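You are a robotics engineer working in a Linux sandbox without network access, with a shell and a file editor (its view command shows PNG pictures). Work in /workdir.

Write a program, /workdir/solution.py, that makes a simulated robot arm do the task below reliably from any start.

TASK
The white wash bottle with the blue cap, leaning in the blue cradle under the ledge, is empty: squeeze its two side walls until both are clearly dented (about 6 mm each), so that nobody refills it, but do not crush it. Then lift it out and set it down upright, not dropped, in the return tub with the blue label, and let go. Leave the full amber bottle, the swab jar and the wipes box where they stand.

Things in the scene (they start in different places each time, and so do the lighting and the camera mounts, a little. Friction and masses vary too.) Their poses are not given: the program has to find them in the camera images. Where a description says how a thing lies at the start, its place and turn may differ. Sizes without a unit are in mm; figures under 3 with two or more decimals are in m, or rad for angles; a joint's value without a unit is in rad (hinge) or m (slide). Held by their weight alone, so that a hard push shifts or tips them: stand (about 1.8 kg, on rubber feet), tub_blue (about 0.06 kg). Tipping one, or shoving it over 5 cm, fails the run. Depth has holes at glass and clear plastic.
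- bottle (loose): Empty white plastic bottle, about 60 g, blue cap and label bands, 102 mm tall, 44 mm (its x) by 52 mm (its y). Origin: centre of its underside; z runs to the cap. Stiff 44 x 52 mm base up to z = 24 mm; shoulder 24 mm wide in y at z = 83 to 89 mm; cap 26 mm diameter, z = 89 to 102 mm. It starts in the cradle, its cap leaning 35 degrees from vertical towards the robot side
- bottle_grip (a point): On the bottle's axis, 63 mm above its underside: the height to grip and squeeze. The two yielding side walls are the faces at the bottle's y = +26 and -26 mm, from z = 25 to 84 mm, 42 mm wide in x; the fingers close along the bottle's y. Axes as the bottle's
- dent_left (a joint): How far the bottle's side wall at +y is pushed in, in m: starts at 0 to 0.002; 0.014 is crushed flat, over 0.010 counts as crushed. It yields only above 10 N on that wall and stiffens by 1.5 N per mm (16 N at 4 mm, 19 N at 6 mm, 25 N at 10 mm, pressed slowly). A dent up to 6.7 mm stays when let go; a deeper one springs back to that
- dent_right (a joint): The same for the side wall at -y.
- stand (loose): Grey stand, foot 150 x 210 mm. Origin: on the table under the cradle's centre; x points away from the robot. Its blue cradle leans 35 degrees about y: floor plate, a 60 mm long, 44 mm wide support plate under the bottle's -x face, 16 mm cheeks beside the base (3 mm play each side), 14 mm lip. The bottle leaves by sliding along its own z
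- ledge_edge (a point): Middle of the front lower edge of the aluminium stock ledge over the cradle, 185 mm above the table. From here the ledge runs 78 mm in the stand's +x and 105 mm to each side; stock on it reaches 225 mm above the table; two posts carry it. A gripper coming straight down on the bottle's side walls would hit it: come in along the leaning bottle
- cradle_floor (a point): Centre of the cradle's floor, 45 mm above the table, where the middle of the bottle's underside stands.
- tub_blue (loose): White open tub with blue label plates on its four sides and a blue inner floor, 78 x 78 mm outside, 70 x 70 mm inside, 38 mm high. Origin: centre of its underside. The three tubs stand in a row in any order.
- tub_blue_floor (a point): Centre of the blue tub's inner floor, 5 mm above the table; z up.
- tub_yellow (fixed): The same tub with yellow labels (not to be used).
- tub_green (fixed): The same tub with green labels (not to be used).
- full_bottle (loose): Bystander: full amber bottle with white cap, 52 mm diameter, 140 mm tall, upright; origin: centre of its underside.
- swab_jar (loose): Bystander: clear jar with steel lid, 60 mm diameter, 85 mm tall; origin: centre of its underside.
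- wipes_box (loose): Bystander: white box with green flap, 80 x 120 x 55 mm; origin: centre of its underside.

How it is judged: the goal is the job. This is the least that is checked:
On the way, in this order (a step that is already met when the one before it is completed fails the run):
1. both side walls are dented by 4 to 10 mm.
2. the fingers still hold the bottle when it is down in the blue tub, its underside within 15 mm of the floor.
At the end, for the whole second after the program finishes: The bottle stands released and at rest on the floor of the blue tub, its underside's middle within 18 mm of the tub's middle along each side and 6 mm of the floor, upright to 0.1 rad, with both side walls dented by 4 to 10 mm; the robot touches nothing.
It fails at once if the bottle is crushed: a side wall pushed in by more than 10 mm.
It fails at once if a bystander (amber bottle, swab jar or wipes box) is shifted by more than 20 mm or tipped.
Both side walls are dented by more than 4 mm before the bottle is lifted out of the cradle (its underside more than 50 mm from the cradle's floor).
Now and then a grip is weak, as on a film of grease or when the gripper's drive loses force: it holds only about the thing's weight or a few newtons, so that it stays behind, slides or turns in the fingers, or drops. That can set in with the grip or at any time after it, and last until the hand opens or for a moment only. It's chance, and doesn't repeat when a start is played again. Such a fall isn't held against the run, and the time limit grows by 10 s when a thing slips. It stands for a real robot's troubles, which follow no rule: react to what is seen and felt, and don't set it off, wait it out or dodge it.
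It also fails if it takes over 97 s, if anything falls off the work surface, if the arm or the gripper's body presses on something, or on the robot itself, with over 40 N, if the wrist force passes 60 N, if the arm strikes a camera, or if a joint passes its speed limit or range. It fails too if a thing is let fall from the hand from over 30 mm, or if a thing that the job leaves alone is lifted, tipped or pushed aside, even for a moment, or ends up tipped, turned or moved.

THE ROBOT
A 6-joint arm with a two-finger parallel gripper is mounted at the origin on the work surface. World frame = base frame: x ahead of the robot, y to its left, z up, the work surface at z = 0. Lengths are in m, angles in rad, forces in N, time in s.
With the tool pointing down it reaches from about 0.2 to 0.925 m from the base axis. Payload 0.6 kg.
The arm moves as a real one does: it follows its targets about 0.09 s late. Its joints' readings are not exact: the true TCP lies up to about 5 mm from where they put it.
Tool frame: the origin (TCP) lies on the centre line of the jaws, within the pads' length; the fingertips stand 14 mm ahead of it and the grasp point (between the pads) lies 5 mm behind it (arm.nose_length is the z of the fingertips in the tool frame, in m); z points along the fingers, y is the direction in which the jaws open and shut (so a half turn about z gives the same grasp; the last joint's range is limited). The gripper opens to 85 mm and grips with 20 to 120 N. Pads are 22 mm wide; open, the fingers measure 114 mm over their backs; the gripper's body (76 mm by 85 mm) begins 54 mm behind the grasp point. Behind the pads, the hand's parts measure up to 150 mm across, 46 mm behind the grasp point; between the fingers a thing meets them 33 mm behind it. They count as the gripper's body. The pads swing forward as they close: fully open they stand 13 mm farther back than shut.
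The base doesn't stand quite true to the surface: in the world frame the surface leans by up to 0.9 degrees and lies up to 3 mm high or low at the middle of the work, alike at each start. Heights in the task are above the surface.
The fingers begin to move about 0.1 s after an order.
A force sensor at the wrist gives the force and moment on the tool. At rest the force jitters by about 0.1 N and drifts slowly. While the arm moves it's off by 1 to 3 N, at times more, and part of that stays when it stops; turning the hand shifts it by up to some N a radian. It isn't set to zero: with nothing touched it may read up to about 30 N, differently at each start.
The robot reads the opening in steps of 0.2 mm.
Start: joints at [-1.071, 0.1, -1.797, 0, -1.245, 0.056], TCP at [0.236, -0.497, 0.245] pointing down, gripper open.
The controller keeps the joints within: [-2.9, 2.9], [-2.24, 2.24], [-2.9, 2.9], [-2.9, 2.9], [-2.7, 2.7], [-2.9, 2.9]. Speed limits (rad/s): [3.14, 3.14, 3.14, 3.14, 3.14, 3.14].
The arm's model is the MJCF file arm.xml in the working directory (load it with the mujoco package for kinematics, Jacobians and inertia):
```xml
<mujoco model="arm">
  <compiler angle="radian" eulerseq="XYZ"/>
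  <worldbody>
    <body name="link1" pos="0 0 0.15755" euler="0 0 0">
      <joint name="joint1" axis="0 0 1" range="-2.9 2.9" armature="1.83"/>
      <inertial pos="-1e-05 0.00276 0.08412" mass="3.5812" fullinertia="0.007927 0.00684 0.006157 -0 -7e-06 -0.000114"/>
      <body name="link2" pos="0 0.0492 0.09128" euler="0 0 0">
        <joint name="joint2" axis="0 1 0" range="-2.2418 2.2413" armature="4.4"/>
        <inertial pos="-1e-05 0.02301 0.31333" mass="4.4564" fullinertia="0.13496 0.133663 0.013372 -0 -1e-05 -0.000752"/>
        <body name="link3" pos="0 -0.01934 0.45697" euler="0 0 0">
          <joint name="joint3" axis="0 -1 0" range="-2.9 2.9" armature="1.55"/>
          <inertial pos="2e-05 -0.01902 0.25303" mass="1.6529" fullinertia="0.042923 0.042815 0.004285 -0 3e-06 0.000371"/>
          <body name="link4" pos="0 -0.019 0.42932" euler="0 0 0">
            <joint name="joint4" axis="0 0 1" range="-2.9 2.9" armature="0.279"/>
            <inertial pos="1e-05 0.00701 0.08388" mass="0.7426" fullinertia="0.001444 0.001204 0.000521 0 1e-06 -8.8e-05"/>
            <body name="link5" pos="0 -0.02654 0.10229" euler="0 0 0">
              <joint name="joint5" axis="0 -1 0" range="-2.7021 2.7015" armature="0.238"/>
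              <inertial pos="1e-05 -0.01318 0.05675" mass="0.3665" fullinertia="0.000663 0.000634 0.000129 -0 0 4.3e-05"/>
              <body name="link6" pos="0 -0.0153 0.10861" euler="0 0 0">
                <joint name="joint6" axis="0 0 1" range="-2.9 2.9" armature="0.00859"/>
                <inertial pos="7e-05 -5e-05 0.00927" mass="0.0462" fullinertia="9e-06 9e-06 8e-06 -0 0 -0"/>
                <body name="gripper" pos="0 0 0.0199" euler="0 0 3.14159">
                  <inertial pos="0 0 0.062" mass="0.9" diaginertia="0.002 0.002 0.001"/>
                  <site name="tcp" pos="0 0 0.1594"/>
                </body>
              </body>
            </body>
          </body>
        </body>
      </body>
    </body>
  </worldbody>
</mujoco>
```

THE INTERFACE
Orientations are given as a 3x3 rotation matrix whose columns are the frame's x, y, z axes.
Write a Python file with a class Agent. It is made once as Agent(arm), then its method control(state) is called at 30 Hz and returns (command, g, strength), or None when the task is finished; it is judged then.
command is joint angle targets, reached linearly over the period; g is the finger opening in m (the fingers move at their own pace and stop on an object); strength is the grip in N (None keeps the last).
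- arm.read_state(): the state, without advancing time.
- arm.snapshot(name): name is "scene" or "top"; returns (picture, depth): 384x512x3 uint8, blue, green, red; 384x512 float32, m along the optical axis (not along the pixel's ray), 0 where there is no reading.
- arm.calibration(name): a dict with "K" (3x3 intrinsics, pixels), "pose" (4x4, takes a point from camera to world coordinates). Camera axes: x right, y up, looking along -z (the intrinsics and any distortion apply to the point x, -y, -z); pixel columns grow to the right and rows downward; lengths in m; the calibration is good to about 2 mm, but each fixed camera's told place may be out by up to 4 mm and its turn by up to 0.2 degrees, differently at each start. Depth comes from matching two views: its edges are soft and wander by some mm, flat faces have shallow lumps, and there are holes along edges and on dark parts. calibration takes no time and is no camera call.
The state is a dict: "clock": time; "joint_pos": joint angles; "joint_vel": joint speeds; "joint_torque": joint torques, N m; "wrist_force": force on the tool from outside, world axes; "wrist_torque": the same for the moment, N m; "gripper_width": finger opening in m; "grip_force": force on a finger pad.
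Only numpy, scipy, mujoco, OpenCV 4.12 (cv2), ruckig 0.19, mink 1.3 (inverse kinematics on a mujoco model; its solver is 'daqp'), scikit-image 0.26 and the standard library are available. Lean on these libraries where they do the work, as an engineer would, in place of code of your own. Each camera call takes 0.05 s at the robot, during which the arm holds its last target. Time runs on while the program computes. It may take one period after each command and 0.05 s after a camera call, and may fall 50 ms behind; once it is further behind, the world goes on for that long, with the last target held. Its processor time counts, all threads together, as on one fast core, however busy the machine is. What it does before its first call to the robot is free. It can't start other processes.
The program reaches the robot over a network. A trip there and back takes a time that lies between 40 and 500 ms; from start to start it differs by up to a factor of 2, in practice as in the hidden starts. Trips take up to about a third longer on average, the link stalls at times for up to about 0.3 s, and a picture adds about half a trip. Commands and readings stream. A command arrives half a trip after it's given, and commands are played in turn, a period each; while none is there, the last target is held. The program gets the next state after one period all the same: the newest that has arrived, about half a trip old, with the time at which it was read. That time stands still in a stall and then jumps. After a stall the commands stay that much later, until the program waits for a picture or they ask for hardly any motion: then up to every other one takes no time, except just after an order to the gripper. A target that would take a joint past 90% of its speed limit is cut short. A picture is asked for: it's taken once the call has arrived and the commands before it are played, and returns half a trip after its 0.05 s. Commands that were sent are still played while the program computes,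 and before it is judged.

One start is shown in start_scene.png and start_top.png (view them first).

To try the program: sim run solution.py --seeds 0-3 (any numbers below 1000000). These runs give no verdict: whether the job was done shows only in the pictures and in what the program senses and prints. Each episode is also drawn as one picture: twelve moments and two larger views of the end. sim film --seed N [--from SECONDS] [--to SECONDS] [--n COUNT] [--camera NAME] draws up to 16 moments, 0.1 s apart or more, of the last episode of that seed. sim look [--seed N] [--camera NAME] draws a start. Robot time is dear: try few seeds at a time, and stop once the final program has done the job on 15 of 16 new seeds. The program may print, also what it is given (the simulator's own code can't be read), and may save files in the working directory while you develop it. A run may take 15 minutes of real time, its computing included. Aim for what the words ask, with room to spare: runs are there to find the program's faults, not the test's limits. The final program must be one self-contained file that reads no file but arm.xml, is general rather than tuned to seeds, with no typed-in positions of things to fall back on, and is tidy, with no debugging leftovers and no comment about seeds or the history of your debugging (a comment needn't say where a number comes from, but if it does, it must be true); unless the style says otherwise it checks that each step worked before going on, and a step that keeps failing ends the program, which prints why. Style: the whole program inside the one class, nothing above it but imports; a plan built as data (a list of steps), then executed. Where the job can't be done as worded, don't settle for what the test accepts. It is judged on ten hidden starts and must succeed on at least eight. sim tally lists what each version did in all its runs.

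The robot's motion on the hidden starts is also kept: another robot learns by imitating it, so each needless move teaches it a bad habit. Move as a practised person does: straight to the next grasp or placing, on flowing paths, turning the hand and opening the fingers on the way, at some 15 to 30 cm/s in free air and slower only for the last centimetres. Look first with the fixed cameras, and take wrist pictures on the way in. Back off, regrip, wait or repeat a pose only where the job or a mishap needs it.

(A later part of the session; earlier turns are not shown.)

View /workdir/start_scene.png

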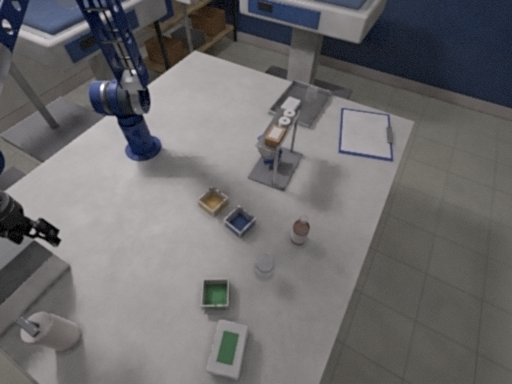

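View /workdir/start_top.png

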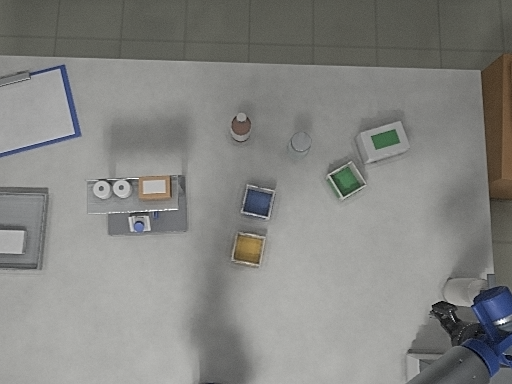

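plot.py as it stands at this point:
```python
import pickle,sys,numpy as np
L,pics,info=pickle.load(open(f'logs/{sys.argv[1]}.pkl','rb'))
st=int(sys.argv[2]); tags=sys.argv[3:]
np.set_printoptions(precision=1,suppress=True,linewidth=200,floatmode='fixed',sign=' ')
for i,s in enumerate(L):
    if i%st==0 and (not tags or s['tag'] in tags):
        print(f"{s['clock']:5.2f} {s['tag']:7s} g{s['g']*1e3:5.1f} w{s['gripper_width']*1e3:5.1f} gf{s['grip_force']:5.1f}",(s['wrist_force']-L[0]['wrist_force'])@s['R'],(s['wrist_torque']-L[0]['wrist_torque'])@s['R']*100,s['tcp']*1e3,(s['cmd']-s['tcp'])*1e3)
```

```bash
cd /workdir; python plot.py $(basename logs/553_-431* .pkl) 3 reach squeeze carry lower | awk '$1>13.5' | cut -c1-150; python plot.py $(basename logs/530_-171* .pkl) 3 | awk '$1>12.5 && $1<26' | cut -c1-150
```

View /workdir/pics/part_1_10.png

```text
13.60 reach   g 82.0 w 81.9 gf  0.0 [-0.7  0.4 -0.9] [  0.9 -35.0  -5.8] [ 305.3   66.0  115.9] [ -1.0  26.9 -42.7]
13.70 reach   g 82.0 w 81.9 gf  0.0 [-0.3  0.2 -1.0] [  0.5 -35.6  -4.9] [ 301.2   75.1  109.7] [ 11.2  15.7 -48.8]
13.78 reach   g 82.0 w 81.9 gf  0.0 [-0.1 -0.6 -1.1] [ -0.2 -37.2  -5.2] [ 298.7   82.3  103.5] [ 21.8   5.1 -52.8]
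13.90 reach   g 82.0 w 81.9 gf  0.0 [ 0.2 -0.8 -0.3] [  1.2 -39.1  -5.9] [ 298.1   90.4   91.7] [ 29.8  -6.2 -50.3]
14.00 reach   g 82.0 w 81.9 gf  0.0 [ 0.1 -0.8 -0.8] [  1.8 -41.7  -4.9] [ 301.9   93.6   78.2] [ 32.1 -12.0 -44.3]
14.09 reach   g 82.0 w 81.9 gf  0.0 [-1.1 -0.7 -1.4] [  1.6 -42.2  -4.9] [ 308.4   92.8   65.9] [ 29.8 -13.0 -37.2]
14.19 reach   g 82.0 w 81.9 gf  0.0 [-0.3  0.7  0.1] [  0.6 -39.5  -5.4] [ 316.3   89.4   54.7] [ 24.7 -10.9 -29.6]
14.29 reach   g 82.0 w 81.9 gf  0.0 [-0.3 -0.2 -0.3] [  0.0 -38.4  -4.5] [ 324.2   85.9   45.2] [ 18.7  -8.2 -22.4]
14.40 reach   g 82.0 w 81.9 gf  0.0 [ 0.1 -0.0 -0.1] [  0.8 -39.6  -3.6] [ 331.5   82.5   36.2] [ 12.2  -5.1 -14.4]
14.50 reach   g 82.0 w 81.9 gf  0.0 [ 0.2  0.2  0.2] [  1.2 -39.1  -5.3] [ 336.2   80.2   30.1] [ 7.5 -2.8 -8.4]
14.60 squeeze g 78.0 w 81.9 gf  0.0 [ 0.1 -0.3  0.0] [  0.4 -38.3  -5.0] [ 339.5   78.7   26.0] [ 4.2 -1.3 -4.3]
14.70 squeeze g 74.0 w 81.9 gf  0.0 [ 0.0 -0.5 -0.9] [ -0.1 -38.0  -5.2] [ 341.9   77.8   23.3] [ 1.9 -0.5 -1.5]
14.81 squeeze g 70.0 w 81.9 gf  0.0 [-0.2 -0.3 -0.3] [  1.0 -39.3  -4.6] [ 343.2   77.4   21.9] [ 0.6 -0.0 -0.2]
14.90 squeeze g 66.0 w 81.9 gf  0.0 [ 0.0 -0.3 -0.6] [  0.1 -39.2  -4.9] [ 343.5   77.4   21.8] [ 0.2 -0.0 -0.1]
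15.00 squeeze g 62.9 w 80.2 gf  0.0 [-0.2 -0.1 -0.3] [  0.7 -39.7  -5.3] [ 343.6   77.6   21.9] [ 0.1 -0.2 -0.1]
15.08 squeeze g 61.6 w 77.0 gf  0.0 [ 0.0 -0.1 -0.4] [  0.1 -40.3  -4.8] [ 343.7   77.6   21.9] [ 0.0 -0.2 -0.2]
15.21 squeeze g 60.3 w 71.8 gf  0.0 [-0.1 -0.0 -0.4] [  1.4 -38.3  -5.6] [ 343.8   77.6   21.9] [-0.0 -0.2 -0.2]
15.28 squeeze g 59.0 w 69.0 gf  0.0 [ 0.0 -0.1 -0.4] [  1.5 -39.2  -4.3] [ 343.7   77.5   21.9] [-0.0 -0.2 -0.1]
15.40 squeeze g 57.7 w 64.2 gf  0.0 [-0.0 -0.0 -0.3] [  0.9 -39.6  -4.8] [ 343.7   77.5   21.8] [ 0.0 -0.1 -0.1]
15.48 squeeze g 56.4 w 62.5 gf  0.0 [-0.1 -0.0 -0.4] [  1.4 -39.3  -5.1] [ 343.7   77.4   21.8] [ 0.0 -0.0 -0.0]
15.60 squeeze g 55.1 w 61.0 gf  0.0 [-0.1 -0.2 -0.4] [  1.1 -39.7  -4.9] [ 343.7   77.4   21.7] [ 0.0 -0.0 -0.0]
15.70 squeeze g 53.8 w 59.8 gf  0.0 [ 0.0 -0.1 -0.5] [  0.6 -38.6  -3.9] [ 343.7   77.4   21.7] [-0.0  0.0 -0.0]
15.81 squeeze g 52.5 w 58.2 gf  0.0 [ 0.1  0.0 -0.3] [ -0.4 -39.3  -4.9] [ 343.7   77.4   21.7] [-0.0  0.0 -0.0]
15.90 squeeze g 51.2 w 57.1 gf  0.0 [ 0.1 -0.0 -0.3] [ -0.2 -40.9  -5.3] [ 343.7   77.4   21.7] [-0.1  0.1  0.1]
16.00 squeeze g 49.9 w 55.7 gf  0.0 [ 0.0 -0.2 -0.3] [  0.9 -38.8  -4.4] [ 343.7   77.4   21.7] [-0.3  0.1  0.3]
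16.11 squeeze g 48.6 w 54.4 gf  0.0 [ 0.0 -0.1 -0.4] [ -0.0 -39.6  -4.2] [ 343.7   77.4   21.7] [-0.4  0.2  0.5]
16.20 squeeze g 47.3 w 53.1 gf  0.0 [ 0.1 -0.1 -0.3] [ -0.1 -39.4  -4.6] [ 343.7   77.4   21.7] [-0.6  0.3  0.7]
16.31 squeeze g 46.0 w 51.7 gf  0.0 [ 0.2 -0.1 -0.3] [  0.8 -38.0  -4.8] [ 343.7   77.4   21.7] [-0.7  0.3  0.9]
16.41 squeeze g 44.7 w 50.5 gf  0.0 [ 0.0 -0.3 -0.4] [  0.3 -38.9  -5.4] [ 343.6   77.3   21.7] [-0.7  0.5  1.2]
16.50 squeeze g 43.4 w 49.3 gf  0.0 [-0.0  0.1 -0.3] [ -0.0 -39.9  -5.1] [ 343.5   77.3   21.9] [-0.8  0.5  1.1]
16.60 squeeze g 42.1 w 48.0 gf  0.0 [-0.1  0.0 -0.3] [  0.3 -39.1  -4.2] [ 343.4   77.5   22.3] [-0.9  0.4  0.9]
16.70 squeeze g 40.8 w 46.7 gf  0.0 [-0.1 -0.0 -0.5] [  1.5 -40.3  -5.1] [ 343.4   77.8   22.7] [-1.0  0.2  0.7]
16.80 squeeze g 39.5 w 45.4 gf  0.0 [-0.2  0.1 -0.1] [ -0.5 -40.2  -5.0] [ 343.3   78.0   23.0] [-1.1  0.0  0.6]
16.90 squeeze g 38.5 w 44.0 gf  0.0 [-0.1 -0.2 -0.3] [  0.6 -39.4  -5.2] [ 343.0   78.0   23.1] [-0.9  0.1  0.7]
17.00 squeeze g 38.5 w 42.8 gf  0.0 [-0.3 -0.3 -0.2] [  2.5 -41.6  -4.7] [ 342.7   78.0   23.2] [-0.7  0.1  0.6]
17.11 squeeze g 38.5 w 41.4 gf  0.0 [-0.3 -0.1 -0.2] [  0.4 -40.6  -4.3] [ 342.5   78.1   23.4] [-0.4  0.0  0.4]
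17.19 squeeze g 38.5 w 40.5 gf  1.0 [-0.2  0.2  0.1] [  2.3 -42.7  -4.2] [ 342.3   78.1   23.6] [-0.3  0.0  0.2]
17.31 squeeze g 38.5 w 39.1 gf 15.4 [-0.3  0.2 -0.3] [  2.8 -38.9  -4.4] [ 342.2   78.1   23.8] [-0.1 -0.0 -0.0]
17.40 carry   g 38.5 w 38.8 gf 18.0 [-0.3  0.2 -0.1] [  2.4 -38.3  -3.1] [ 342.1   78.1   23.9] [-0.0 -0.0  0.0]
17.50 carry   g 38.5 w 38.8 gf 18.0 [-0.3  0.2  0.0] [  3.0 -37.6  -2.4] [ 342.1   78.1   23.9] [-0.0 -0.0  1.2]
17.60 carry   g 38.5 w 38.8 gf 18.0 [-0.3  0.1  0.2] [  4.1 -36.5  -3.8] [ 342.1   78.1   23.9] [-0.0 -0.0  4.6]
17.70 carry   g 38.5 w 38.8 gf 18.0 [-0.2  0.2  0.1] [  4.0 -37.2  -3.6] [ 342.1   78.1   23.9] [-0.0 -0.0 10.6]
17.80 carry   g 38.5 w 38.8 gf 18.0 [-0.1  0.0 -0.1] [  4.2 -37.4  -3.7] [ 342.1   78.1   23.9] [-0.0 -0.0 19.9]
17.90 carry   g 38.5 w 38.8 gf 18.0 [-0.4  0.3  0.1] [  0.2 -49.8  -4.8] [ 341.8   77.9   24.3] [  0.2   0.2  32.3]
18.01 carry   g 38.5 w 38.8 gf 18.0 [-0.7  0.6  0.8] [ -0.3 -49.8  -4.6] [ 341.6   77.6   27.0] [  0.5   0.3  44.5]
18.10 carry   g 38.5 w 38.8 gf 18.0 [-1.0  0.3  0.4] [  0.2 -49.9  -5.3] [ 341.5   77.4   31.7] [ 1.4 -1.3 54.9]
18.21 carry   g 38.5 w 38.8 gf 18.0 [-1.5  0.4  1.0] [  0.3 -52.1  -4.2] [ 341.0   76.9   40.2] [ 4.3 -6.4 59.7]
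18.30 carry   g 38.5 w 38.8 gf 18.0 [-1.4  0.9  0.7] [  1.1 -52.3  -4.2] [ 340.9   76.7   50.8] [  8.3 -15.7  59.0]
18.40 carry   g 38.5 w 38.8 gf 18.0 [-0.6  0.4  0.4] [  0.8 -50.1  -5.3] [ 341.1   76.8   65.2] [ 12.9 -27.0  51.7]
18.49 carry   g 38.5 w 38.8 gf 18.0 [-0.9 -0.5  0.5] [  2.0 -50.0  -4.1] [ 341.6   76.2   79.2] [ 17.4 -38.2  43.3]
18.60 carry   g 38.5 w 38.8 gf 18.0 [-1.4 -0.3 -0.7] [  3.5 -49.8  -4.3] [ 343.4   72.7   94.6] [ 20.9 -47.1  32.8]
18.69 carry   g 38.5 w 38.8 gf 18.0 [-0.3  0.2 -0.1] [  2.7 -47.1  -4.8] [ 346.4   65.8  105.2] [ 23.2 -52.9  26.7]
18.80 carry   g 38.5 w 38.8 gf 18.0 [-0.5  0.1  0.3] [  2.7 -44.8  -5.8] [ 351.2   54.3  114.1] [ 24.1 -55.1  22.0]
18.89 carry   g 38.5 w 38.8 gf 18.0 [ 0.6  0.1  0.0] [  1.3 -41.8  -5.6] [ 355.6   43.4  119.6] [ 25.9 -58.8  20.5]
19.01 carry   g 38.5 w 38.8 gf 18.0 [-1.1 -0.1  0.1] [  3.8 -41.4  -4.2] [ 361.4   29.1  125.4] [ 27.0 -60.8  18.7]
19.10 carry   g 38.5 w 38.8 gf 18.0 [-1.0 -0.6  0.0] [  2.7 -38.5  -4.3] [ 366.3   17.5  129.8] [ 30.0 -68.1  18.5]
19.21 carry   g 38.5 w 38.8 gf 18.0 [-0.1 -1.1 -0.4] [  3.7 -38.8  -4.4] [ 372.6    3.3  134.6] [ 33.0 -75.7  18.0]
19.31 carry   g 38.5 w 38.8 gf 18.0 [ 1.0 -0.4  0.1] [  4.0 -34.7  -4.3] [378.5 -11.0 138.7] [ 37.3 -85.8  18.2]
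19.39 carry   g 38.5 w 38.8 gf 18.0 [-1.1 -0.4  0.5] [  4.2 -31.1  -5.2] [384.0 -24.0 142.1] [ 42.6 -98.3  18.8]
19.51 carry   g 38.5 w 38.8 gf 18.0 [-1.4  0.1  1.0] [  5.3 -29.5  -6.0] [392.7 -44.7 147.0] [  44.7 -103.2   17.4]
19.61 carry   g 38.5 w 38.8 gf 18.0 [-0.2  0.2 -0.1] [  5.4 -23.8  -4.3] [401.6 -65.5 151.5] [  46.7 -108.0   15.9]
19.71 carry   g 38.5 w 38.8 gf 18.0 [-0.5 -0.1  0.8] [  4.5 -17.5  -5.7] [411.8 -89.1 156.1] [  47.3 -110.1   13.8]
19.81 carry   g 38.5 w 38.8 gf 18.0 [ 1.1 -0.1  1.9] [  4.5 -11.2  -5.5] [ 422.7 -114.4  160.3] [  47.2 -110.5   11.6]
19.90 carry   g 38.5 w 38.8 gf 18.0 [ 0.4  1.2  1.1] [ 3.7 -5.5 -4.9] [ 432.8 -137.9  163.7] [  48.0 -112.8    9.8]
19.99 carry   g 38.5 w 38.8 gf 18.0 [-0.0 -0.5  0.9] [ 3.9 -1.6 -4.6] [ 442.8 -161.3  166.5] [  48.9 -115.1    7.8]
20.10 carry   g 38.5 w 38.8 gf 18.0 [ 0.3  0.6  1.8] [ 2.7  5.3 -5.7] [ 454.7 -188.6  169.4] [  47.9 -113.6    5.2]
20.20 carry   g 38.5 w 38.8 gf 18.0 [ 1.5 -0.4 -0.8] [ 1.5 10.1 -3.4] [ 465.7 -214.3  171.6] [  47.8 -113.7    2.4]
20.31 carry   g 38.5 w 38.8 gf 18.0 [ 0.4  1.0 -0.1] [ 1.7 16.6 -4.1] [ 477.6 -242.1  173.5] [  46.7 -111.6   -1.1]
20.39 carry   g 38.5 w 38.8 gf 18.0 [ 0.3  1.0 -1.3] [ 0.7 23.0 -3.1] [ 486.8 -263.5  174.5] [  48.3 -115.7   -5.6]
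20.51 carry   g 38.5 w 38.8 gf 18.0 [ 0.4 -0.2  0.4] [ 0.4 28.0 -4.2] [ 499.6 -293.6  175.1] [  45.6 -109.7  -13.1]
20.59 carry   g 38.5 w 38.8 gf 18.0 [ 0.7  0.0  1.1] [-0.6 31.7 -4.6] [ 508.8 -315.1  175.0] [  44.1 -106.3  -22.7]
20.68 carry   g 38.5 w 38.8 gf 18.0 [ 1.3  0.2  0.7] [-0.8 36.7 -4.5] [ 518.9 -338.7  174.0] [ 37.5 -91.0 -29.3]
20.81 carry   g 38.5 w 38.8 gf 18.0 [ 0.8  0.0  0.6] [-3.4 41.4 -3.5] [ 532.6 -370.8  170.8] [ 24.5 -60.6 -28.5]
22.42 lower   g 38.5 w 38.8 gf 18.0 [ 1.6 -0.2  0.6] [-5.2 56.4 -2.1] [ 557.4 -431.4  144.3] [  3.0   0.0  14.3]
22.51 lower   g 38.5 w 38.8 gf 18.0 [ 1.3  0.0 -0.1] [-5.5 53.4 -4.7] [ 558.2 -431.6  149.2] [ 2.2  0.2  8.5]
22.62 lower   g 38.5 w 38.8 gf 18.0 [ 0.9  0.3  0.1] [-5.8 50.3 -2.4] [ 559.5 -432.1  156.2] [ 0.8  0.7 -1.9]
22.72 lower   g 38.5 w 38.8 gf 18.0 [ 1.0 -0.0  0.0] [-4.5 50.6 -3.1] [ 560.1 -432.1  158.7] [  0.2   0.7 -10.9]
22.82 lower   g 38.5 w 38.8 gf 18.0 [ 1.0 -0.1 -0.0] [-4.3 53.0 -2.5] [ 560.3 -431.9  158.9] [  0.1   0.5 -18.9]
22.92 lower   g 38.5 w 38.8 gf 18.0 [ 0.9  0.1 -0.1] [-3.3 53.9 -2.6] [ 560.4 -431.7  158.8] [ -0.0   0.4 -26.8]
23.02 lower   g 38.5 w 38.8 gf 18.0 [ 0.1 -0.2 -0.0] [-4.7 51.4 -2.3] [ 560.6 -431.9  157.0] [ -0.3   0.5 -31.6]
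23.12 lower   g 38.5 w 38.8 gf 18.0 [ 1.3  0.0  0.0] [-4.8 50.6 -1.9] [ 560.6 -431.8  151.0] [ -0.3   0.5 -29.4]
23.21 lower   g 38.5 w 38.8 gf 18.0 [ 0.8  0.2  0.7] [-4.2 53.1 -3.1] [ 560.4 -431.6  143.2] [ -0.1   0.2 -23.1]
23.31 lower   g 38.5 w 38.8 gf 18.0 [ 1.1 -0.3 -0.0] [-5.2 53.2 -2.7] [ 560.3 -431.4  134.5] [  0.1   0.0 -15.4]
23.42 lower   g 38.5 w 38.8 gf 18.0 [ 1.2 -0.4  0.4] [-4.4 55.0 -3.6] [ 560.2 -431.3  126.6] [ 0.2 -0.1 -8.3]
23.52 lower   g 38.5 w 38.8 gf 18.0 [ 1.3 -0.7  0.5] [-4.7 55.4 -3.2] [ 560.1 -431.3  121.9] [ 0.2 -0.1 -4.5]
23.62 lower   g 38.5 w 38.8 gf 18.0 [ 1.0 -0.2  0.4] [-5.6 54.3 -2.8] [ 560.2 -431.3  120.1] [ 0.1 -0.0 -3.6]
23.73 lower   g 38.5 w 38.8 gf 18.0 [ 1.0 -0.3  0.0] [-5.4 51.9 -1.8] [ 560.4 -431.4  119.5] [-0.1  0.1 -3.9]
23.82 lower   g 38.5 w 38.8 gf 18.0 [ 0.8 -0.2  0.3] [-4.4 52.2 -2.4] [ 560.4 -431.5  118.8] [-0.1  0.1 -4.2]
23.92 lower   g 38.5 w 38.8 gf 18.0 [ 0.9  0.1  0.3] [-4.1 52.7 -3.5] [ 560.4 -431.4  117.8] [-0.1  0.1 -4.1]
24.02 lower   g 38.5 w 38.8 gf 18.0 [ 0.8 -0.1  0.1] [-4.0 53.4 -3.5] [ 560.4 -431.4  116.8] [-0.0  0.0 -4.0]
24.12 lower   g 38.5 w 38.8 gf 18.0 [ 1.1 -0.2  0.0] [-4.7 51.9 -1.8] [ 560.3 -431.4  115.8] [-0.0  0.0 -3.9]
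24.22 lower   g 38.5 w 38.8 gf 18.0 [ 1.0 -0.0  0.3] [-6.2 52.5 -3.1] [ 560.3 -431.4  114.9] [ 0.0  0.0 -3.9]
24.31 lower   g 38.5 w 38.8 gf 18.0 [ 0.8 -0.1  0.1] [-4.3 53.0 -3.3] [ 560.3 -431.4  114.1] [-0.0  0.0 -4.0]
24.41 lower   g 38.5 w 38.8 gf 18.0 [ 1.0 -0.2  0.4] [-5.3 53.9 -3.8] [ 560.3 -431.4  113.2] [ 0.0  0.0 -4.0]
24.52 lower   g 38.5 w 38.8 gf 18.0 [ 0.6 -0.2  0.2] [-6.0 52.8 -2.9] [ 560.3 -431.4  112.2] [ 0.0  0.0 -3.9]
24.62 lower   g 38.5 w 38.8 gf 18.0 [ 0.7  0.1  0.4] [-5.8 52.4 -1.7] [ 560.3 -431.4  111.3] [ 0.0  0.0 -3.8]
24.71 lower   g 38.5 w 38.8 gf 18.0 [ 0.7  0.3  0.6] [-5.3 52.7 -2.8] [ 560.3 -431.4  110.5] [ 0.0  0.0 -4.0]
24.82 lower   g 38.5 w 38.8 gf 18.0 [ 0.8  0.4  0.6] [-4.2 52.9 -3.5] [ 560.3 -431.4  109.5] [ 0.0  0.0 -3.9]
24.92 lower   g 38.5 w 38.8 gf 18.0 [ 1.2  0.2  0.3] [-5.2 53.4 -2.5] [ 560.3 -431.4  108.6] [ 0.0  0.0 -3.9]
25.02 lower   g 38.5 w 38.8 gf 18.0 [ 1.1  0.2  0.1] [-5.0 52.0 -1.9] [ 560.3 -431.4  107.7] [ 0.0  0.0 -4.3]
25.12 lower   g 38.5 w 38.8 gf 18.0 [ 1.1  0.2  0.3] [-5.2 53.3 -1.5] [ 560.3 -431.4  106.8] [ 0.0  0.0 -5.6]
25.23 lower   g 38.5 w 38.8 gf 18.0 [ 1.0  0.2  0.1] [-4.5 53.2 -3.0] [ 560.4 -431.3  105.9] [-0.0 -0.1 -7.4]
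25.31 lower   g 38.5 w 38.8 gf 18.0 [ 0.7  0.6  0.3] [-5.2 53.0 -2.5] [ 560.4 -431.3  105.1] [-0.0 -0.1 -9.6]
25.42 lower   g 38.5 w 38.8 gf 18.0 [ 1.0  0.3  0.3] [-4.8 53.7 -2.6] [ 560.4 -431.3  103.9] [ -0.1  -0.0 -10.9]
25.52 lower   g 38.5 w 38.8 gf 18.0 [ 0.5  0.5  0.2] [-5.2 52.9 -2.4] [ 560.4 -431.4  102.1] [ -0.1  -0.0 -10.7]
25.62 lower   g 38.5 w 38.8 gf 18.0 [ 1.1 -0.2  0.0] [-5.3 52.9 -2.6] [ 560.4 -431.4   99.5] [-0.1 -0.0 -8.9]
25.73 lower   g 38.5 w 38.8 gf 18.0 [ 0.8 -0.5 -0.1] [-5.3 54.7 -2.9] [ 560.3 -431.3   96.1] [-0.0 -0.1 -6.2]
25.82 lower   g 38.5 w 38.8 gf 18.0 [ 1.0 -0.0  0.4] [-4.5 53.5 -2.7] [ 560.3 -431.3   93.6] [ 0.0 -0.1 -4.2]
25.90 lower   g 38.5 w 38.8 gf 18.0 [ 0.9  0.0  0.4] [-5.7 55.6 -2.8] [ 560.3 -431.3   91.9] [ 0.1 -0.1 -3.1]
26.02 lower   g 38.5 w 38.8 gf 18.0 [ 1.0  0.1  0.2] [-4.8 54.4 -2.6] [ 560.3 -431.3   90.6] [ 0.0 -0.1 -2.5]
26.12 lower   g 38.5 w 38.8 gf 18.0 [ 0.7  0.0  0.2] [-4.3 53.9 -2.6] [ 560.4 -431.4   90.2] [-0.0 -0.0 -2.6]
26.22 lower   g 38.5 w 38.8 gf 18.0 [ 0.7  0.2  0.3] [-5.6 53.1 -2.4] [ 560.4 -431.4   89.7] [-0.1 -0.0 -2.7]
26.32 lower   g 38.5 w 38.8 gf 18.0 [ 0.5  0.3  0.2] [-5.3 52.7 -2.6] [ 560.4 -431.4   89.0] [-0.1 -0.0 -2.7]
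26.42 lower   g 38.5 w 38.8 gf 18.0 [ 0.8  0.2  0.2] [-4.4 52.0 -2.1] [ 560.4 -431.4   88.4] [-0.0 -0.0 -2.6]
26.52 lower   g 38.5 w 38.8 gf 18.0 [ 0.9  0.0  0.1] [-5.3 52.3 -2.9] [ 560.4 -431.4   87.8] [-0.0 -0.0 -2.6]
26.62 lower   g 38.5 w 38.8 gf 18.0 [ 1.0  0.4  0.2] [-5.2 52.8 -1.9] [ 560.4 -431.4   87.2] [-0.0 -0.0 -2.6]
26.72 lower   g 38.5 w 38.8 gf 18.0 [ 0.9  0.1  0.3] [-4.2 52.5 -2.1] [ 560.4 -431.4   86.6] [-0.0 -0.0 -2.6]
26.82 lower   g 38.5 w 38.8 gf 18.0 [ 1.0 -0.1  0.1] [-4.0 52.3 -3.2] [ 560.4 -431.4   85.9] [-0.0 -0.0 -2.5]
26.93 lower   g 38.5 w 38.8 gf 18.0 [ 1.1 -0.1  0.3] [-3.8 52.9 -3.5] [ 560.4 -431.4   85.3] [-0.0 -0.0 -2.5]
27.00 lower   g 38.5 w 38.8 gf 18.0 [ 1.0 -0.1  0.0] [-5.8 53.1 -3.2] [ 560.4 -431.4   84.9] [-0.0 -0.0 -2.7]
27.12 lower   g 38.5 w 38.8 gf 18.0 [ 0.8  0.2  0.1] [-4.7 53.4 -1.8] [ 560.4 -431.4   84.1] [-0.0 -0.0 -2.5]
27.22 lower   g 38.5 w 38.8 gf 18.0 [ 1.0  0.3 -0.0] [-4.1 53.7 -2.5] [ 560.4 -431.4   83.5] [-0.0 -0.0 -2.6]
27.32 lower   g 38.5 w 38.8 gf 18.0 [ 0.9  0.1  0.2] [-5.3 54.1 -2.6] [ 560.4 -431.4   82.9] [-0.0 -0.0 -2.5]
27.43 lower   g 38.5 w 38.8 gf 18.0 [ 1.0  0.1  0.0] [-5.3 52.7 -3.8] [ 560.4 -431.4   82.3] [-0.0 -0.0 -2.5]
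27.51 lower   g 38.5 w 38.8 gf 18.0 [ 1.0  0.1  0.1] [-3.8 53.0 -2.7] [ 560.4 -431.4   81.8] [-0.0 -0.0 -2.6]
27.62 lower   g 38.5 w 38.8 gf 18.0 [ 1.1  0.7  0.1] [-6.5 53.0 -1.7] [ 560.4 -431.4   81.1] [-0.0 -0.0 -2.6]
27.72 lower   g 38.5 w 38.8 gf 18.0 [ 1.0  0.3  0.1] [-4.7 53.0 -2.0] [ 560.3 -431.4   80.5] [-0.0 -0.0 -2.6]
27.81 lower   g 38.5 w 38.8 gf 18.0 [ 0.8  0.2  0.3] [-5.3 54.3 -2.6] [ 560.3 -431.4   80.0] [-0.0 -0.0 -2.6]
27.91 lower   g 38.5 w 38.8 gf 18.0 [ 0.9 -0.0  0.1] [-4.3 53.0 -2.7] [ 560.3 -431.4   79.4] [-0.0 -0.0 -2.6]
28.02 lower   g 38.5 w 38.8 gf 18.0 [ 0.8 -0.2  0.3] [-4.2 53.0 -1.7] [ 560.3 -431.4   78.7] [-0.0 -0.0 -2.6]
28.12 lower   g 38.5 w 38.8 gf 18.0 [ 0.6 -0.2 -0.1] [-5.6 53.7 -2.9] [ 560.3 -431.4   78.1] [-0.0 -0.0 -2.5]
28.22 lower   g 38.5 w 38.8 gf 18.0 [ 0.8  0.1  0.0] [-4.6 54.5 -3.3] [ 560.3 -431.4   77.5] [-0.0 -0.0 -2.6]
28.32 lower   g 38.5 w 38.8 gf 18.0 [ 0.4 -0.0  0.2] [-6.2 53.5 -2.9] [ 560.3 -431.4   76.9] [-0.0 -0.0 -2.6]
28.42 lower   g 38.5 w 38.8 gf 18.0 [ 0.7 -0.1  0.3] [-5.4 53.3 -2.8] [ 560.3 -431.4   76.3] [-0.0 -0.0 -2.6]
28.50 lower   g 38.5 w 38.8 gf 18.0 [ 0.7 -0.3  0.2] [-5.3 52.9 -1.8] [ 560.3 -431.4   75.8] [-0.0 -0.0 -2.7]
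28.61 lower   g 38.5 w 38.8 gf 18.1 [-0.1 -0.3 -0.5] [-5.0 39.2 -2.5] [ 560.3 -431.4   75.3] [-0.0 -0.0 -2.7]
12.51 reach   g 82.0 w 81.9 gf  0.0 [-0.4  1.6 -0.1] [-14.2  18.8  -6.3] [ 515.7 -166.1  157.9] [ 22.4  30.1 -34.1]
12.60 reach   g 82.0 w 81.9 gf  0.0 [-0.4 -0.1  0.1] [-15.3  24.9  -5.4] [ 522.4 -158.3  149.7] [ 19.0  31.7 -37.4]
12.71 reach   g 82.0 w 81.9 gf  0.0 [ 0.2 -0.1 -0.4] [-14.9  31.1  -5.3] [ 529.2 -149.7  140.3] [ 12.8  34.7 -43.3]
12.81 reach   g 82.0 w 81.9 gf  0.0 [ 0.8 -0.6 -0.7] [-15.3  35.8  -4.4] [ 534.7 -141.9  131.5] [  4.5  38.8 -51.2]
12.90 reach   g 82.0 w 81.9 gf  0.0 [ 0.2 -1.2 -0.9] [-13.7  42.7  -4.1] [ 538.9 -134.4  122.6] [ -4.4  40.9 -56.5]
12.96 reach   g 82.0 w 81.9 gf  0.0 [ 0.1 -0.5 -1.9] [-14.0  44.9  -5.3] [ 541.1 -129.1  116.1] [-11.2  42.9 -60.9]
13.11 reach   g 82.0 w 81.9 gf  0.0 [ 0.2  0.3 -0.3] [-10.4  54.4  -3.3] [ 542.6 -112.8   93.6] [-17.0  33.1 -48.4]
13.19 reach   g 82.0 w 81.9 gf  0.0 [-0.1 -0.4  2.3] [-6.5 57.4 -2.6] [ 540.1 -104.6   81.0] [-18.1  30.2 -44.1]
13.29 reach   g 82.0 w 81.9 gf  0.0 [ 0.1  0.4 -1.3] [-12.4  54.3  -4.3] [ 538.3 -102.7   77.9] [-18.8  32.1 -46.7]
13.41 reach   g 82.0 w 81.9 gf  0.0 [-0.4  0.0 -0.9] [-7.4 55.0 -4.8] [536.4 -94.6  68.0] [-18.7  26.6 -40.8]
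13.51 reach   g 82.0 w 81.9 gf  0.0 [-0.3  0.5  0.1] [-11.1  55.8  -3.3] [530.0 -86.6  55.7] [-13.5  20.4 -31.2]
13.60 reach   g 82.0 w 81.9 gf  0.0 [ 0.3  0.4 -0.5] [-9.8 56.3 -3.6] [525.7 -80.2  46.2] [ -9.6  14.8 -22.9]
13.71 reach   g 82.0 w 82.1 gf 17.5 [-25.9  -2.3 -23.8] [ -69.3 -381.2  109.7] [522.1 -72.2  43.0] [ -6.1   6.8 -19.8]
13.81 stand_aside g 82.0 w 81.9 gf  0.0 [ 1.0  0.2 -0.2] [-5.9 61.1 -5.0] [522.1 -69.8  34.0] [ -6.0   4.2 -10.4]
13.91 stand_aside g 82.0 w 81.9 gf  0.0 [-0.4  0.1 -0.1] [-13.2  53.6  -2.9] [517.2 -67.5  27.6] [ 0.1  0.0 -1.2]
14.01 stand_aside g 82.0 w 81.9 gf  0.0 [-0.0  0.3  0.5] [-10.7  55.7  -3.0] [516.1 -66.0  24.3] [ 4.2 -5.8  8.7]
14.11 stand_aside g 82.0 w 81.9 gf  0.0 [-0.2  0.1 -0.0] [-10.1  55.9  -4.0] [515.8 -65.4  23.2] [  8.4 -12.3  18.8]
14.21 stand_aside g 82.0 w 81.9 gf  0.0 [-0.1  0.0  0.1] [-10.1  55.8  -2.9] [515.9 -65.4  23.1] [ 12.5 -18.5  28.3]
14.28 stand_aside g 82.0 w 81.9 gf  0.0 [-0.6  0.0  0.3] [-10.0  55.1  -4.8] [515.9 -65.5  23.7] [ 16.4 -24.7  37.2]
14.40 stand_aside g 82.0 w 81.9 gf  0.0 [-0.6  0.8  1.2] [-9.7 55.8 -4.1] [518.0 -68.6  28.9] [ 16.6 -30.2  42.8]
14.48 stand_aside g 82.0 w 81.9 gf  0.0 [ 0.4  0.3  0.4] [-10.8  54.7  -3.8] [521.4 -73.3  35.9] [ 11.3 -39.6  49.3]
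14.61 stand_aside g 82.0 w 81.9 gf  0.0 [ 0.3 -0.1  0.7] [-9.6 56.1 -4.2] [527.2 -81.6  48.3] [ -0.4 -50.5  53.0]
14.70 stand_aside g 82.0 w 81.9 gf  0.0 [-0.0  0.0  0.7] [-10.3  56.2  -3.8] [531.0 -87.6  57.2] [-11.4 -65.4  61.1]
14.81 stand_aside g 82.0 w 81.9 gf  0.0 [ 0.1 -0.1  2.0] [-5.7 55.4 -3.6] [534.2 -95.6  68.0] [-21.8 -78.3  67.3]
14.90 stand_aside g 82.0 w 81.9 gf  0.0 [ 0.1 -1.7  1.4] [-5.4 55.7 -3.9] [ 534.0 -106.2   79.1] [-28.8 -88.8  73.3]
14.99 stand_aside g 82.0 w 81.9 gf  0.0 [-0.0 -0.5  0.7] [-6.7 55.0 -2.9] [ 530.1 -121.6   92.8] [-32.1 -94.3  76.7]
15.11 stand_aside g 82.0 w 81.9 gf  0.0 [ 0.9 -1.0  0.1] [-6.7 54.8 -3.7] [ 522.1 -145.9  112.6] [-30.8 -89.4  72.6]
15.21 stand_aside g 82.0 w 81.9 gf  0.0 [-0.9  0.1  0.8] [-6.2 55.2 -4.0] [ 514.6 -167.5  129.9] [-27.7 -80.7  65.9]
15.31 stand_aside g 82.0 w 81.9 gf  0.0 [ 0.1  0.7  1.7] [-7.0 53.5 -4.5] [ 507.2 -188.7  147.1] [-21.9 -64.3  52.5]
15.40 stand_aside g 82.0 w 81.9 gf  0.0 [-0.7  0.4  0.2] [-7.1 53.7 -3.5] [ 500.3 -208.0  162.8] [-15.3 -45.4  37.2]
16.46 reach   g 82.0 w 81.9 gf  0.0 [-0.0  0.2  0.1] [-4.5 53.6 -5.7] [ 485.2 -253.1  199.9] [-0.1 -0.3  0.0]
16.82 reach   g 82.0 w 81.9 gf  0.0 [ 0.1  0.2 -0.1] [-3.8 51.6 -6.2] [ 485.2 -253.1  199.9] [ 0.8  1.6 -1.8]
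16.93 reach   g 82.0 w 81.9 gf  0.0 [-0.1 -0.0 -0.1] [-4.3 53.3 -5.6] [ 485.2 -253.1  199.9] [ 4.8  9.9 -9.6]
17.03 reach   g 82.0 w 81.9 gf  0.0 [-0.0  0.1 -0.0] [-4.0 53.2 -5.0] [ 485.2 -253.1  199.9] [ 13.2  25.4 -24.0]
17.14 reach   g 82.0 w 81.9 gf  0.0 [-0.2  0.4 -0.2] [-5.4 54.0 -6.5] [ 485.3 -252.9  199.9] [ 24.2  43.8 -41.0]
17.23 reach   g 82.0 w 81.9 gf  0.0 [-0.5  0.5 -1.3] [-8.5 53.2 -5.1] [ 486.5 -251.3  198.1] [ 34.3  61.0 -56.6]
17.34 reach   g 82.0 w 81.9 gf  0.0 [ 0.0  1.4 -1.2] [-8.9 53.5 -5.1] [ 491.6 -241.7  189.1] [ 39.2  70.5 -65.3]
17.44 reach   g 82.0 w 81.9 gf  0.0 [-0.3  0.3 -1.4] [-6.6 55.0 -5.5] [ 500.3 -225.2  173.8] [ 37.3  73.4 -68.6]
17.54 reach   g 82.0 w 81.9 gf  0.0 [-0.4 -0.1  0.1] [-5.1 55.3 -4.0] [ 510.8 -205.5  155.7] [ 28.7  72.8 -69.2]
17.62 reach   g 82.0 w 81.9 gf  0.0 [ 0.1  1.5  1.0] [-5.7 58.5 -6.9] [ 520.0 -189.3  140.7] [ 16.8  72.8 -70.5]
17.74 reach   g 82.0 w 81.9 gf  0.0 [ 0.0  0.3 -1.5] [-4.6 60.8 -5.9] [ 531.6 -166.8  119.6] [  0.8  61.9 -61.5]
17.83 reach   g 82.0 w 81.9 gf  0.0 [-1.3 -0.9 -0.5] [-4.9 63.5 -4.4] [ 537.4 -148.9  102.3] [ -9.5  52.9 -53.5]
17.94 reach   g 82.0 w 81.9 gf  0.0 [ 0.2 -1.0 -0.8] [-4.1 64.7 -5.7] [ 539.4 -128.7   82.3] [-15.5  40.8 -42.0]
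18.04 reach   g 82.0 w 81.9 gf  0.0 [ 0.1 -0.9  0.1] [-7.9 65.0 -4.2] [ 535.9 -113.2   66.8] [-15.4  31.9 -33.4]
18.14 reach   g 82.0 w 81.9 gf  0.0 [ 0.1 -0.1 -0.1] [-8.9 64.6 -5.6] [ 531.1 -102.4   56.0] [-12.9  25.6 -27.3]
18.23 reach   g 82.0 w 81.9 gf  0.0 [ 0.5  0.2 -0.4] [-8.5 64.5 -4.7] [527.3 -95.0  48.1] [-10.7  21.4 -22.8]
18.34 reach   g 82.0 w 81.9 gf  0.0 [-0.2  0.1  0.0] [-9.6 65.0 -3.8] [523.3 -87.1  39.6] [ -7.7  15.5 -16.5]
18.43 reach   g 82.0 w 81.9 gf  0.0 [-1.0  0.2  0.1] [-9.2 64.9 -5.0] [520.3 -81.3  33.5] [ -5.1  10.5 -11.2]
18.54 reach   g 82.0 w 81.9 gf  0.0 [ 0.3  0.5  0.1] [-8.8 64.1 -6.3] [517.9 -76.5  28.3] [-2.8  5.8 -6.1]
18.63 squeeze g 78.0 w 81.9 gf  0.0 [ 0.4  0.4  0.7] [-8.7 65.2 -3.4] [516.6 -73.7  25.3] [-1.5  3.0 -3.1]
18.74 squeeze g 74.0 w 81.9 gf  0.0 [ 0.1 -0.0  0.4] [-9.4 64.7 -3.8] [515.5 -71.6  23.1] [-0.4  0.9 -0.9]
18.83 squeeze g 70.0 w 81.9 gf  0.0 [ 0.1  0.2  0.2] [-9.1 65.2 -4.5] [515.2 -70.9  22.4] [-0.1  0.2 -0.2]
18.93 squeeze g 66.0 w 81.9 gf  0.0 [-0.2  0.5 -0.0] [-8.7 65.3 -4.4] [515.2 -70.9  22.3] [-0.1  0.2 -0.1]
19.04 squeeze g 62.9 w 78.2 gf  0.0 [-0.1  0.4  0.0] [-8.5 64.5 -5.2] [515.2 -70.9  22.3] [-0.1  0.2 -0.1]
19.13 squeeze g 61.6 w 74.5 gf  0.0 [-0.1  0.4 -0.2] [-9.1 65.3 -5.3] [515.2 -70.9  22.3] [-0.1  0.2 -0.1]
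19.23 squeeze g 60.3 w 70.8 gf  0.0 [-0.2  0.3 -0.2] [-8.4 65.0 -4.9] [515.2 -70.8  22.2] [-0.1  0.2 -0.1]
19.33 squeeze g 59.0 w 66.5 gf  0.0 [-0.2  0.3 -0.0] [-9.1 64.9 -3.4] [515.1 -70.8  22.2] [-0.0  0.1 -0.1]
19.44 squeeze g 57.7 w 63.0 gf  0.0 [-0.3  0.3 -0.1] [-8.7 64.1 -4.4] [515.1 -70.7  22.2] [-0.0  0.0 -0.0]
19.54 squeeze g 56.4 w 61.8 gf  0.0 [-0.3  0.4 -0.1] [-9.2 63.9 -3.7] [515.1 -70.7  22.2] [-0.0  0.0 -0.0]
19.64 squeeze g 55.1 w 60.4 gf  0.0 [-0.2  0.4 -0.0] [-9.1 65.8 -4.4] [515.1 -70.7  22.2] [-0.0 -0.0 -0.0]
19.73 squeeze g 53.8 w 59.1 gf  0.0 [-0.2  0.1 -0.0] [-9.4 65.9 -5.3] [515.1 -70.7  22.2] [-0.0 -0.0 -0.0]
19.83 squeeze g 52.5 w 57.9 gf  0.0 [-0.2  0.4 -0.1] [-8.2 65.3 -5.1] [515.1 -70.6  22.1] [-0.0 -0.0  0.0]
19.93 squeeze g 51.2 w 56.5 gf  0.0 [-0.3  0.3  0.0] [-7.8 65.5 -4.7] [515.1 -70.6  22.1] [ 0.0 -0.2  0.2]
20.03 squeeze g 49.9 w 55.3 gf  0.0 [-0.2  0.3 -0.2] [-7.3 65.5 -4.7] [515.1 -70.6  22.1] [ 0.1 -0.3  0.3]
20.14 squeeze g 48.6 w 53.9 gf  0.0 [-0.2  0.2  0.1] [-8.7 65.6 -4.2] [515.1 -70.6  22.1] [ 0.2 -0.5  0.5]
20.24 squeeze g 47.3 w 52.5 gf  0.0 [-0.3  0.4 -0.3] [-8.7 63.9 -5.4] [515.1 -70.6  22.1] [ 0.3 -0.7  0.7]
20.34 squeeze g 46.0 w 51.3 gf  0.0 [-0.2  0.3 -0.1] [-8.1 67.4 -4.5] [515.1 -70.6  22.1] [ 0.4 -0.8  0.9]
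20.43 squeeze g 44.7 w 50.1 gf  0.0 [-0.3  0.5 -0.2] [-9.0 66.0 -5.4] [515.1 -70.6  22.1] [ 0.5 -1.0  1.0]
20.54 squeeze g 43.4 w 48.7 gf  0.0 [-0.4  0.3 -0.1] [-8.9 66.3 -4.2] [514.9 -70.6  22.3] [ 0.7 -1.2  1.1]
20.63 squeeze g 42.1 w 47.4 gf  0.0 [-0.1  0.3 -0.2] [-10.0  65.4  -5.6] [515.1 -70.6  22.5] [ 0.6 -1.4  1.0]
20.74 squeeze g 40.8 w 46.0 gf  0.0 [-0.1  0.1 -0.2] [-7.9 65.6 -4.3] [515.4 -70.7  22.8] [ 0.4 -1.4  0.9]
20.83 squeeze g 39.5 w 44.8 gf  2.0 [ 0.0  0.3  0.0] [-9.2 64.1 -4.4] [515.5 -71.0  23.0] [ 0.4 -1.3  0.9]
20.93 squeeze g 38.5 w 43.9 gf 16.8 [-0.2  0.1 -0.2] [-10.4  59.5  -5.0] [515.6 -71.4  23.1] [ 0.4 -1.1  0.9]
21.03 squeeze g 38.5 w 43.7 gf 20.1 [-0.2  0.1 -0.0] [-10.2  64.5  -5.2] [515.7 -71.7  23.3] [ 0.4 -0.8  0.8]
21.13 carry   g 38.5 w 43.7 gf 20.0 [-0.0  0.2  0.1] [-8.3 68.4 -5.4] [515.7 -72.0  23.4] [ 0.3 -0.5  0.9]
21.24 carry   g 38.5 w 43.7 gf 19.9 [ 0.3  0.2  0.2] [-9.0 72.1 -5.1] [515.8 -72.3  23.5] [ 0.2 -0.2  2.6]
21.34 carry   g 38.5 w 43.7 gf 19.9 [ 0.3  0.2  0.2] [-7.8 73.2 -5.0] [515.9 -72.5  23.7] [ 0.1 -0.0  6.7]
21.44 carry   g 38.5 w 43.7 gf 19.9 [ 0.5  0.0  0.6] [-9.1 73.6 -6.2] [515.9 -72.5  23.9] [  0.1   0.0  13.6]
21.53 carry   g 38.5 w 43.7 gf 19.9 [ 0.7 -0.1  0.7] [-10.0  75.0  -4.2] [516.0 -72.5  24.3] [  0.1   0.0  23.6]
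21.64 carry   g 38.5 w 43.7 gf 19.9 [ 0.2  0.6  0.8] [-9.0 76.1 -4.7] [516.0 -72.5  26.6] [-0.0  0.0 35.0]
21.73 carry   g 38.5 w 43.7 gf 19.9 [ 1.2 -0.3  0.9] [-9.0 75.0 -5.6] [516.2 -72.6  31.0] [-0.2 -0.1 46.2]
21.83 carry   g 38.5 w 43.7 gf 19.9 [ 1.1 -0.4  0.9] [-9.1 74.8 -4.9] [516.4 -72.7  38.4] [-0.3 -1.3 54.8]
21.93 carry   g 38.5 w 43.7 gf 19.9 [ 0.9  0.6  0.3] [-8.9 75.3 -4.3] [516.2 -72.6  49.2] [-0.1 -4.3 58.1]
22.04 carry   g 38.5 w 43.7 gf 19.9 [ 0.4  0.3  0.5] [-8.4 74.1 -4.3] [516.1 -72.7  64.5] [ 0.1 -8.1 53.0]
22.13 carry   g 38.5 w 43.7 gf 19.9 [ 1.3 -0.3 -0.0] [-9.5 73.7 -4.9] [516.1 -73.5  78.6] [  0.2 -11.2  46.2]
22.24 carry   g 38.5 w 43.7 gf 19.9 [ 0.3  0.5 -0.1] [-7.8 70.9 -4.4] [516.0 -75.6  95.3] [  0.4 -13.1  35.6]
22.34 carry   g 38.5 w 43.7 gf 19.9 [-0.5 -0.2 -1.5] [-7.9 63.3 -3.5] [516.2 -79.0 108.9] [  0.2 -13.7  27.3]
22.43 carry   g 38.5 w 43.7 gf 19.9 [ 0.3 -0.2  0.4] [-5.5 55.9 -4.4] [516.4 -82.5 118.7] [  0.1 -14.2  22.1]
22.54 carry   g 38.5 w 43.7 gf 19.9 [ 1.2 -0.1  1.2] [-2.7 44.9 -4.3] [516.4 -86.5 127.2] [  0.2 -14.2  17.8]
22.64 carry   g 38.5 w 43.7 gf 19.9 [ 0.6  0.2  0.0] [-1.4 35.0 -2.2] [516.3 -90.3 133.2] [  0.4 -14.4  15.4]
22.73 carry   g 38.5 w 43.7 gf 19.9 [ 0.2 -0.2  0.8] [ 0.1 26.7 -2.7] [516.3 -93.6 137.5] [  0.5 -15.1  14.1]
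22.83 carry   g 38.5 w 43.7 gf 19.9 [-0.5  0.1  0.3] [ 1.1 15.4 -1.6] [516.3 -97.9 142.6] [  0.6 -14.8  11.7]
22.93 carry   g 38.5 w 43.7 gf 19.9 [-0.2  0.3  1.4] [ 2.6  4.7 -0.4] [ 516.3 -101.9  146.7] [  0.7 -14.7   9.5]
23.03 carry   g 38.5 w 43.7 gf 19.9 [ 0.2  0.4 -0.6] [ 4.3 -7.8  0.5] [ 516.3 -105.9  150.3] [  0.8 -14.4   7.1]
23.13 carry   g 38.5 w 43.7 gf 19.9 [ 0.2  0.2 -0.2] [  4.6 -17.4   2.1] [ 516.3 -110.0  153.4] [  0.8 -14.0   4.1]
23.23 carry   g 38.5 w 43.7 gf 19.9 [ 0.2  0.9 -0.0] [  7.2 -29.2   3.8] [ 516.4 -114.0  156.0] [  0.9 -13.5  -0.3]
23.33 carry   g 38.5 w 43.7 gf 19.9 [ 1.4  0.5  0.5] [  6.3 -40.0   2.9] [ 516.4 -117.9  157.9] [  0.9 -12.6  -6.7]
23.43 carry   g 38.5 w 43.7 gf 19.9 [-0.4  0.2  0.5] [  6.5 -47.0   6.3] [ 516.5 -121.3  159.0] [  0.9 -10.8 -12.7]
23.53 carry   g 38.5 w 43.7 gf 20.0 [-0.5  0.3 -0.2] [  4.1 -58.3   8.6] [ 516.7 -125.2  159.4] [  0.6  -7.3 -15.4]
23.64 check_hold g 38.5 w 43.7 gf 20.0 [ 1.1  0.2  0.3] [  5.7 -65.7  10.4] [ 517.2 -128.8  157.6] [  0.2  -3.8 -13.8]
24.18 lower   g 38.5 w 43.7 gf 20.0 [-0.3  0.1  0.7] [  5.4 -77.0  11.5] [ 517.1 -133.0  144.6] [ 0.2  0.5 -0.9]
24.28 lower   g 38.5 w 43.7 gf 20.0 [-0.0 -0.1  0.7] [  6.6 -77.3  11.1] [ 517.2 -132.9  144.3] [ 0.2  0.4 -2.1]
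24.39 lower   g 38.5 w 43.7 gf 20.0 [-0.1  0.1  0.6] [  6.0 -77.6  11.4] [ 517.2 -132.8  144.1] [ 0.1  0.2 -6.4]
24.47 lower   g 38.5 w 43.7 gf 20.0 [-0.1  0.1  0.5] [  5.8 -77.1  11.8] [ 517.3 -132.7  144.0] [  0.1   0.2 -13.5]
24.58 lower   g 38.5 w 43.7 gf 20.0 [-0.2  0.1  0.5] [  5.1 -75.4  11.2] [ 517.3 -132.7  143.8] [  0.0   0.1 -21.3]
24.69 lower   g 38.5 w 43.7 gf 20.0 [ 0.4 -0.2  0.0] [  5.6 -74.8  10.8] [ 518.0 -132.4  142.2] [ -0.7  -0.2 -27.4]
24.78 lower   g 38.5 w 43.7 gf 20.0 [ 0.3 -0.2  0.1] [  6.9 -74.2  12.1] [ 518.4 -131.9  138.0] [ -1.1  -0.6 -28.9]
24.89 lower   g 38.5 w 43.7 gf 20.0 [-0.4 -0.2  0.7] [  6.0 -75.4  11.4] [ 518.0 -131.9  129.5] [ -0.6  -0.7 -23.3]
24.99 lower   g 38.5 w 43.7 gf 20.0 [ 0.0  0.3  0.5] [  5.0 -78.3  10.8] [ 517.5 -132.1  121.0] [ -0.2  -0.5 -16.0]
25.08 lower   g 38.5 w 43.7 gf 20.0 [-0.8  0.0  1.0] [  5.0 -76.6  11.1] [ 517.3 -132.3  113.9] [ 0.0 -0.3 -9.8]
25.17 lower   g 38.5 w 43.7 gf 20.0 [-0.9  0.6  0.6] [  6.2 -77.3  11.4] [ 517.2 -132.4  109.0] [ 0.2 -0.1 -5.9]
25.29 lift_again g 38.5 w 43.7 gf 20.3 [ 7.3  1.4 -8.1] [-17.1  58.6  14.1] [ 518.3 -133.2  107.9] [-0.7  0.3  0.5]
25.38 lift_again g 38.5 w 43.7 gf 20.6 [ 8.6  2.3 -9.4] [-31.9  77.6  11.8] [ 518.7 -133.3  107.8] [-1.1  0.5  3.6]
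25.48 lift_again g 38.5 w 43.7 gf 20.7 [ 10.4   2.9 -11.2] [-40.1 107.6  12.7] [ 519.1 -133.5  107.7] [-1.4  0.6 10.7]
25.58 lift_again g 38.5 w 43.1 gf 19.8 [ 1.5 -0.9 -0.7] [ 22.4 -39.4  15.8] [ 519.0 -133.1  107.2] [-1.4  0.2 20.7]
25.68 lift_again g 38.5 w 43.1 gf 21.0 [-0.7  0.4  0.5] [  5.1 -78.7  12.0] [ 517.7 -133.2  108.0] [-0.1  0.3 28.7]
25.78 lift_again g 38.5 w 43.1 gf 21.0 [-0.1  0.0  1.0] [  6.9 -77.8  12.0] [ 516.8 -133.5  110.7] [  0.8   0.6  31.3]
25.88 lift_again g 38.5 w 43.1 gf 21.0 [-0.2 -0.2  1.1] [  6.2 -79.2  12.7] [ 516.2 -133.6  117.6] [  1.4   0.7  26.1]
25.98 lift_again g 38.5 w 43.1 gf 21.0 [-0.4 -0.4  0.8] [  6.0 -74.9  12.9] [ 517.0 -133.3  128.0] [  0.7   0.4  15.8]
```

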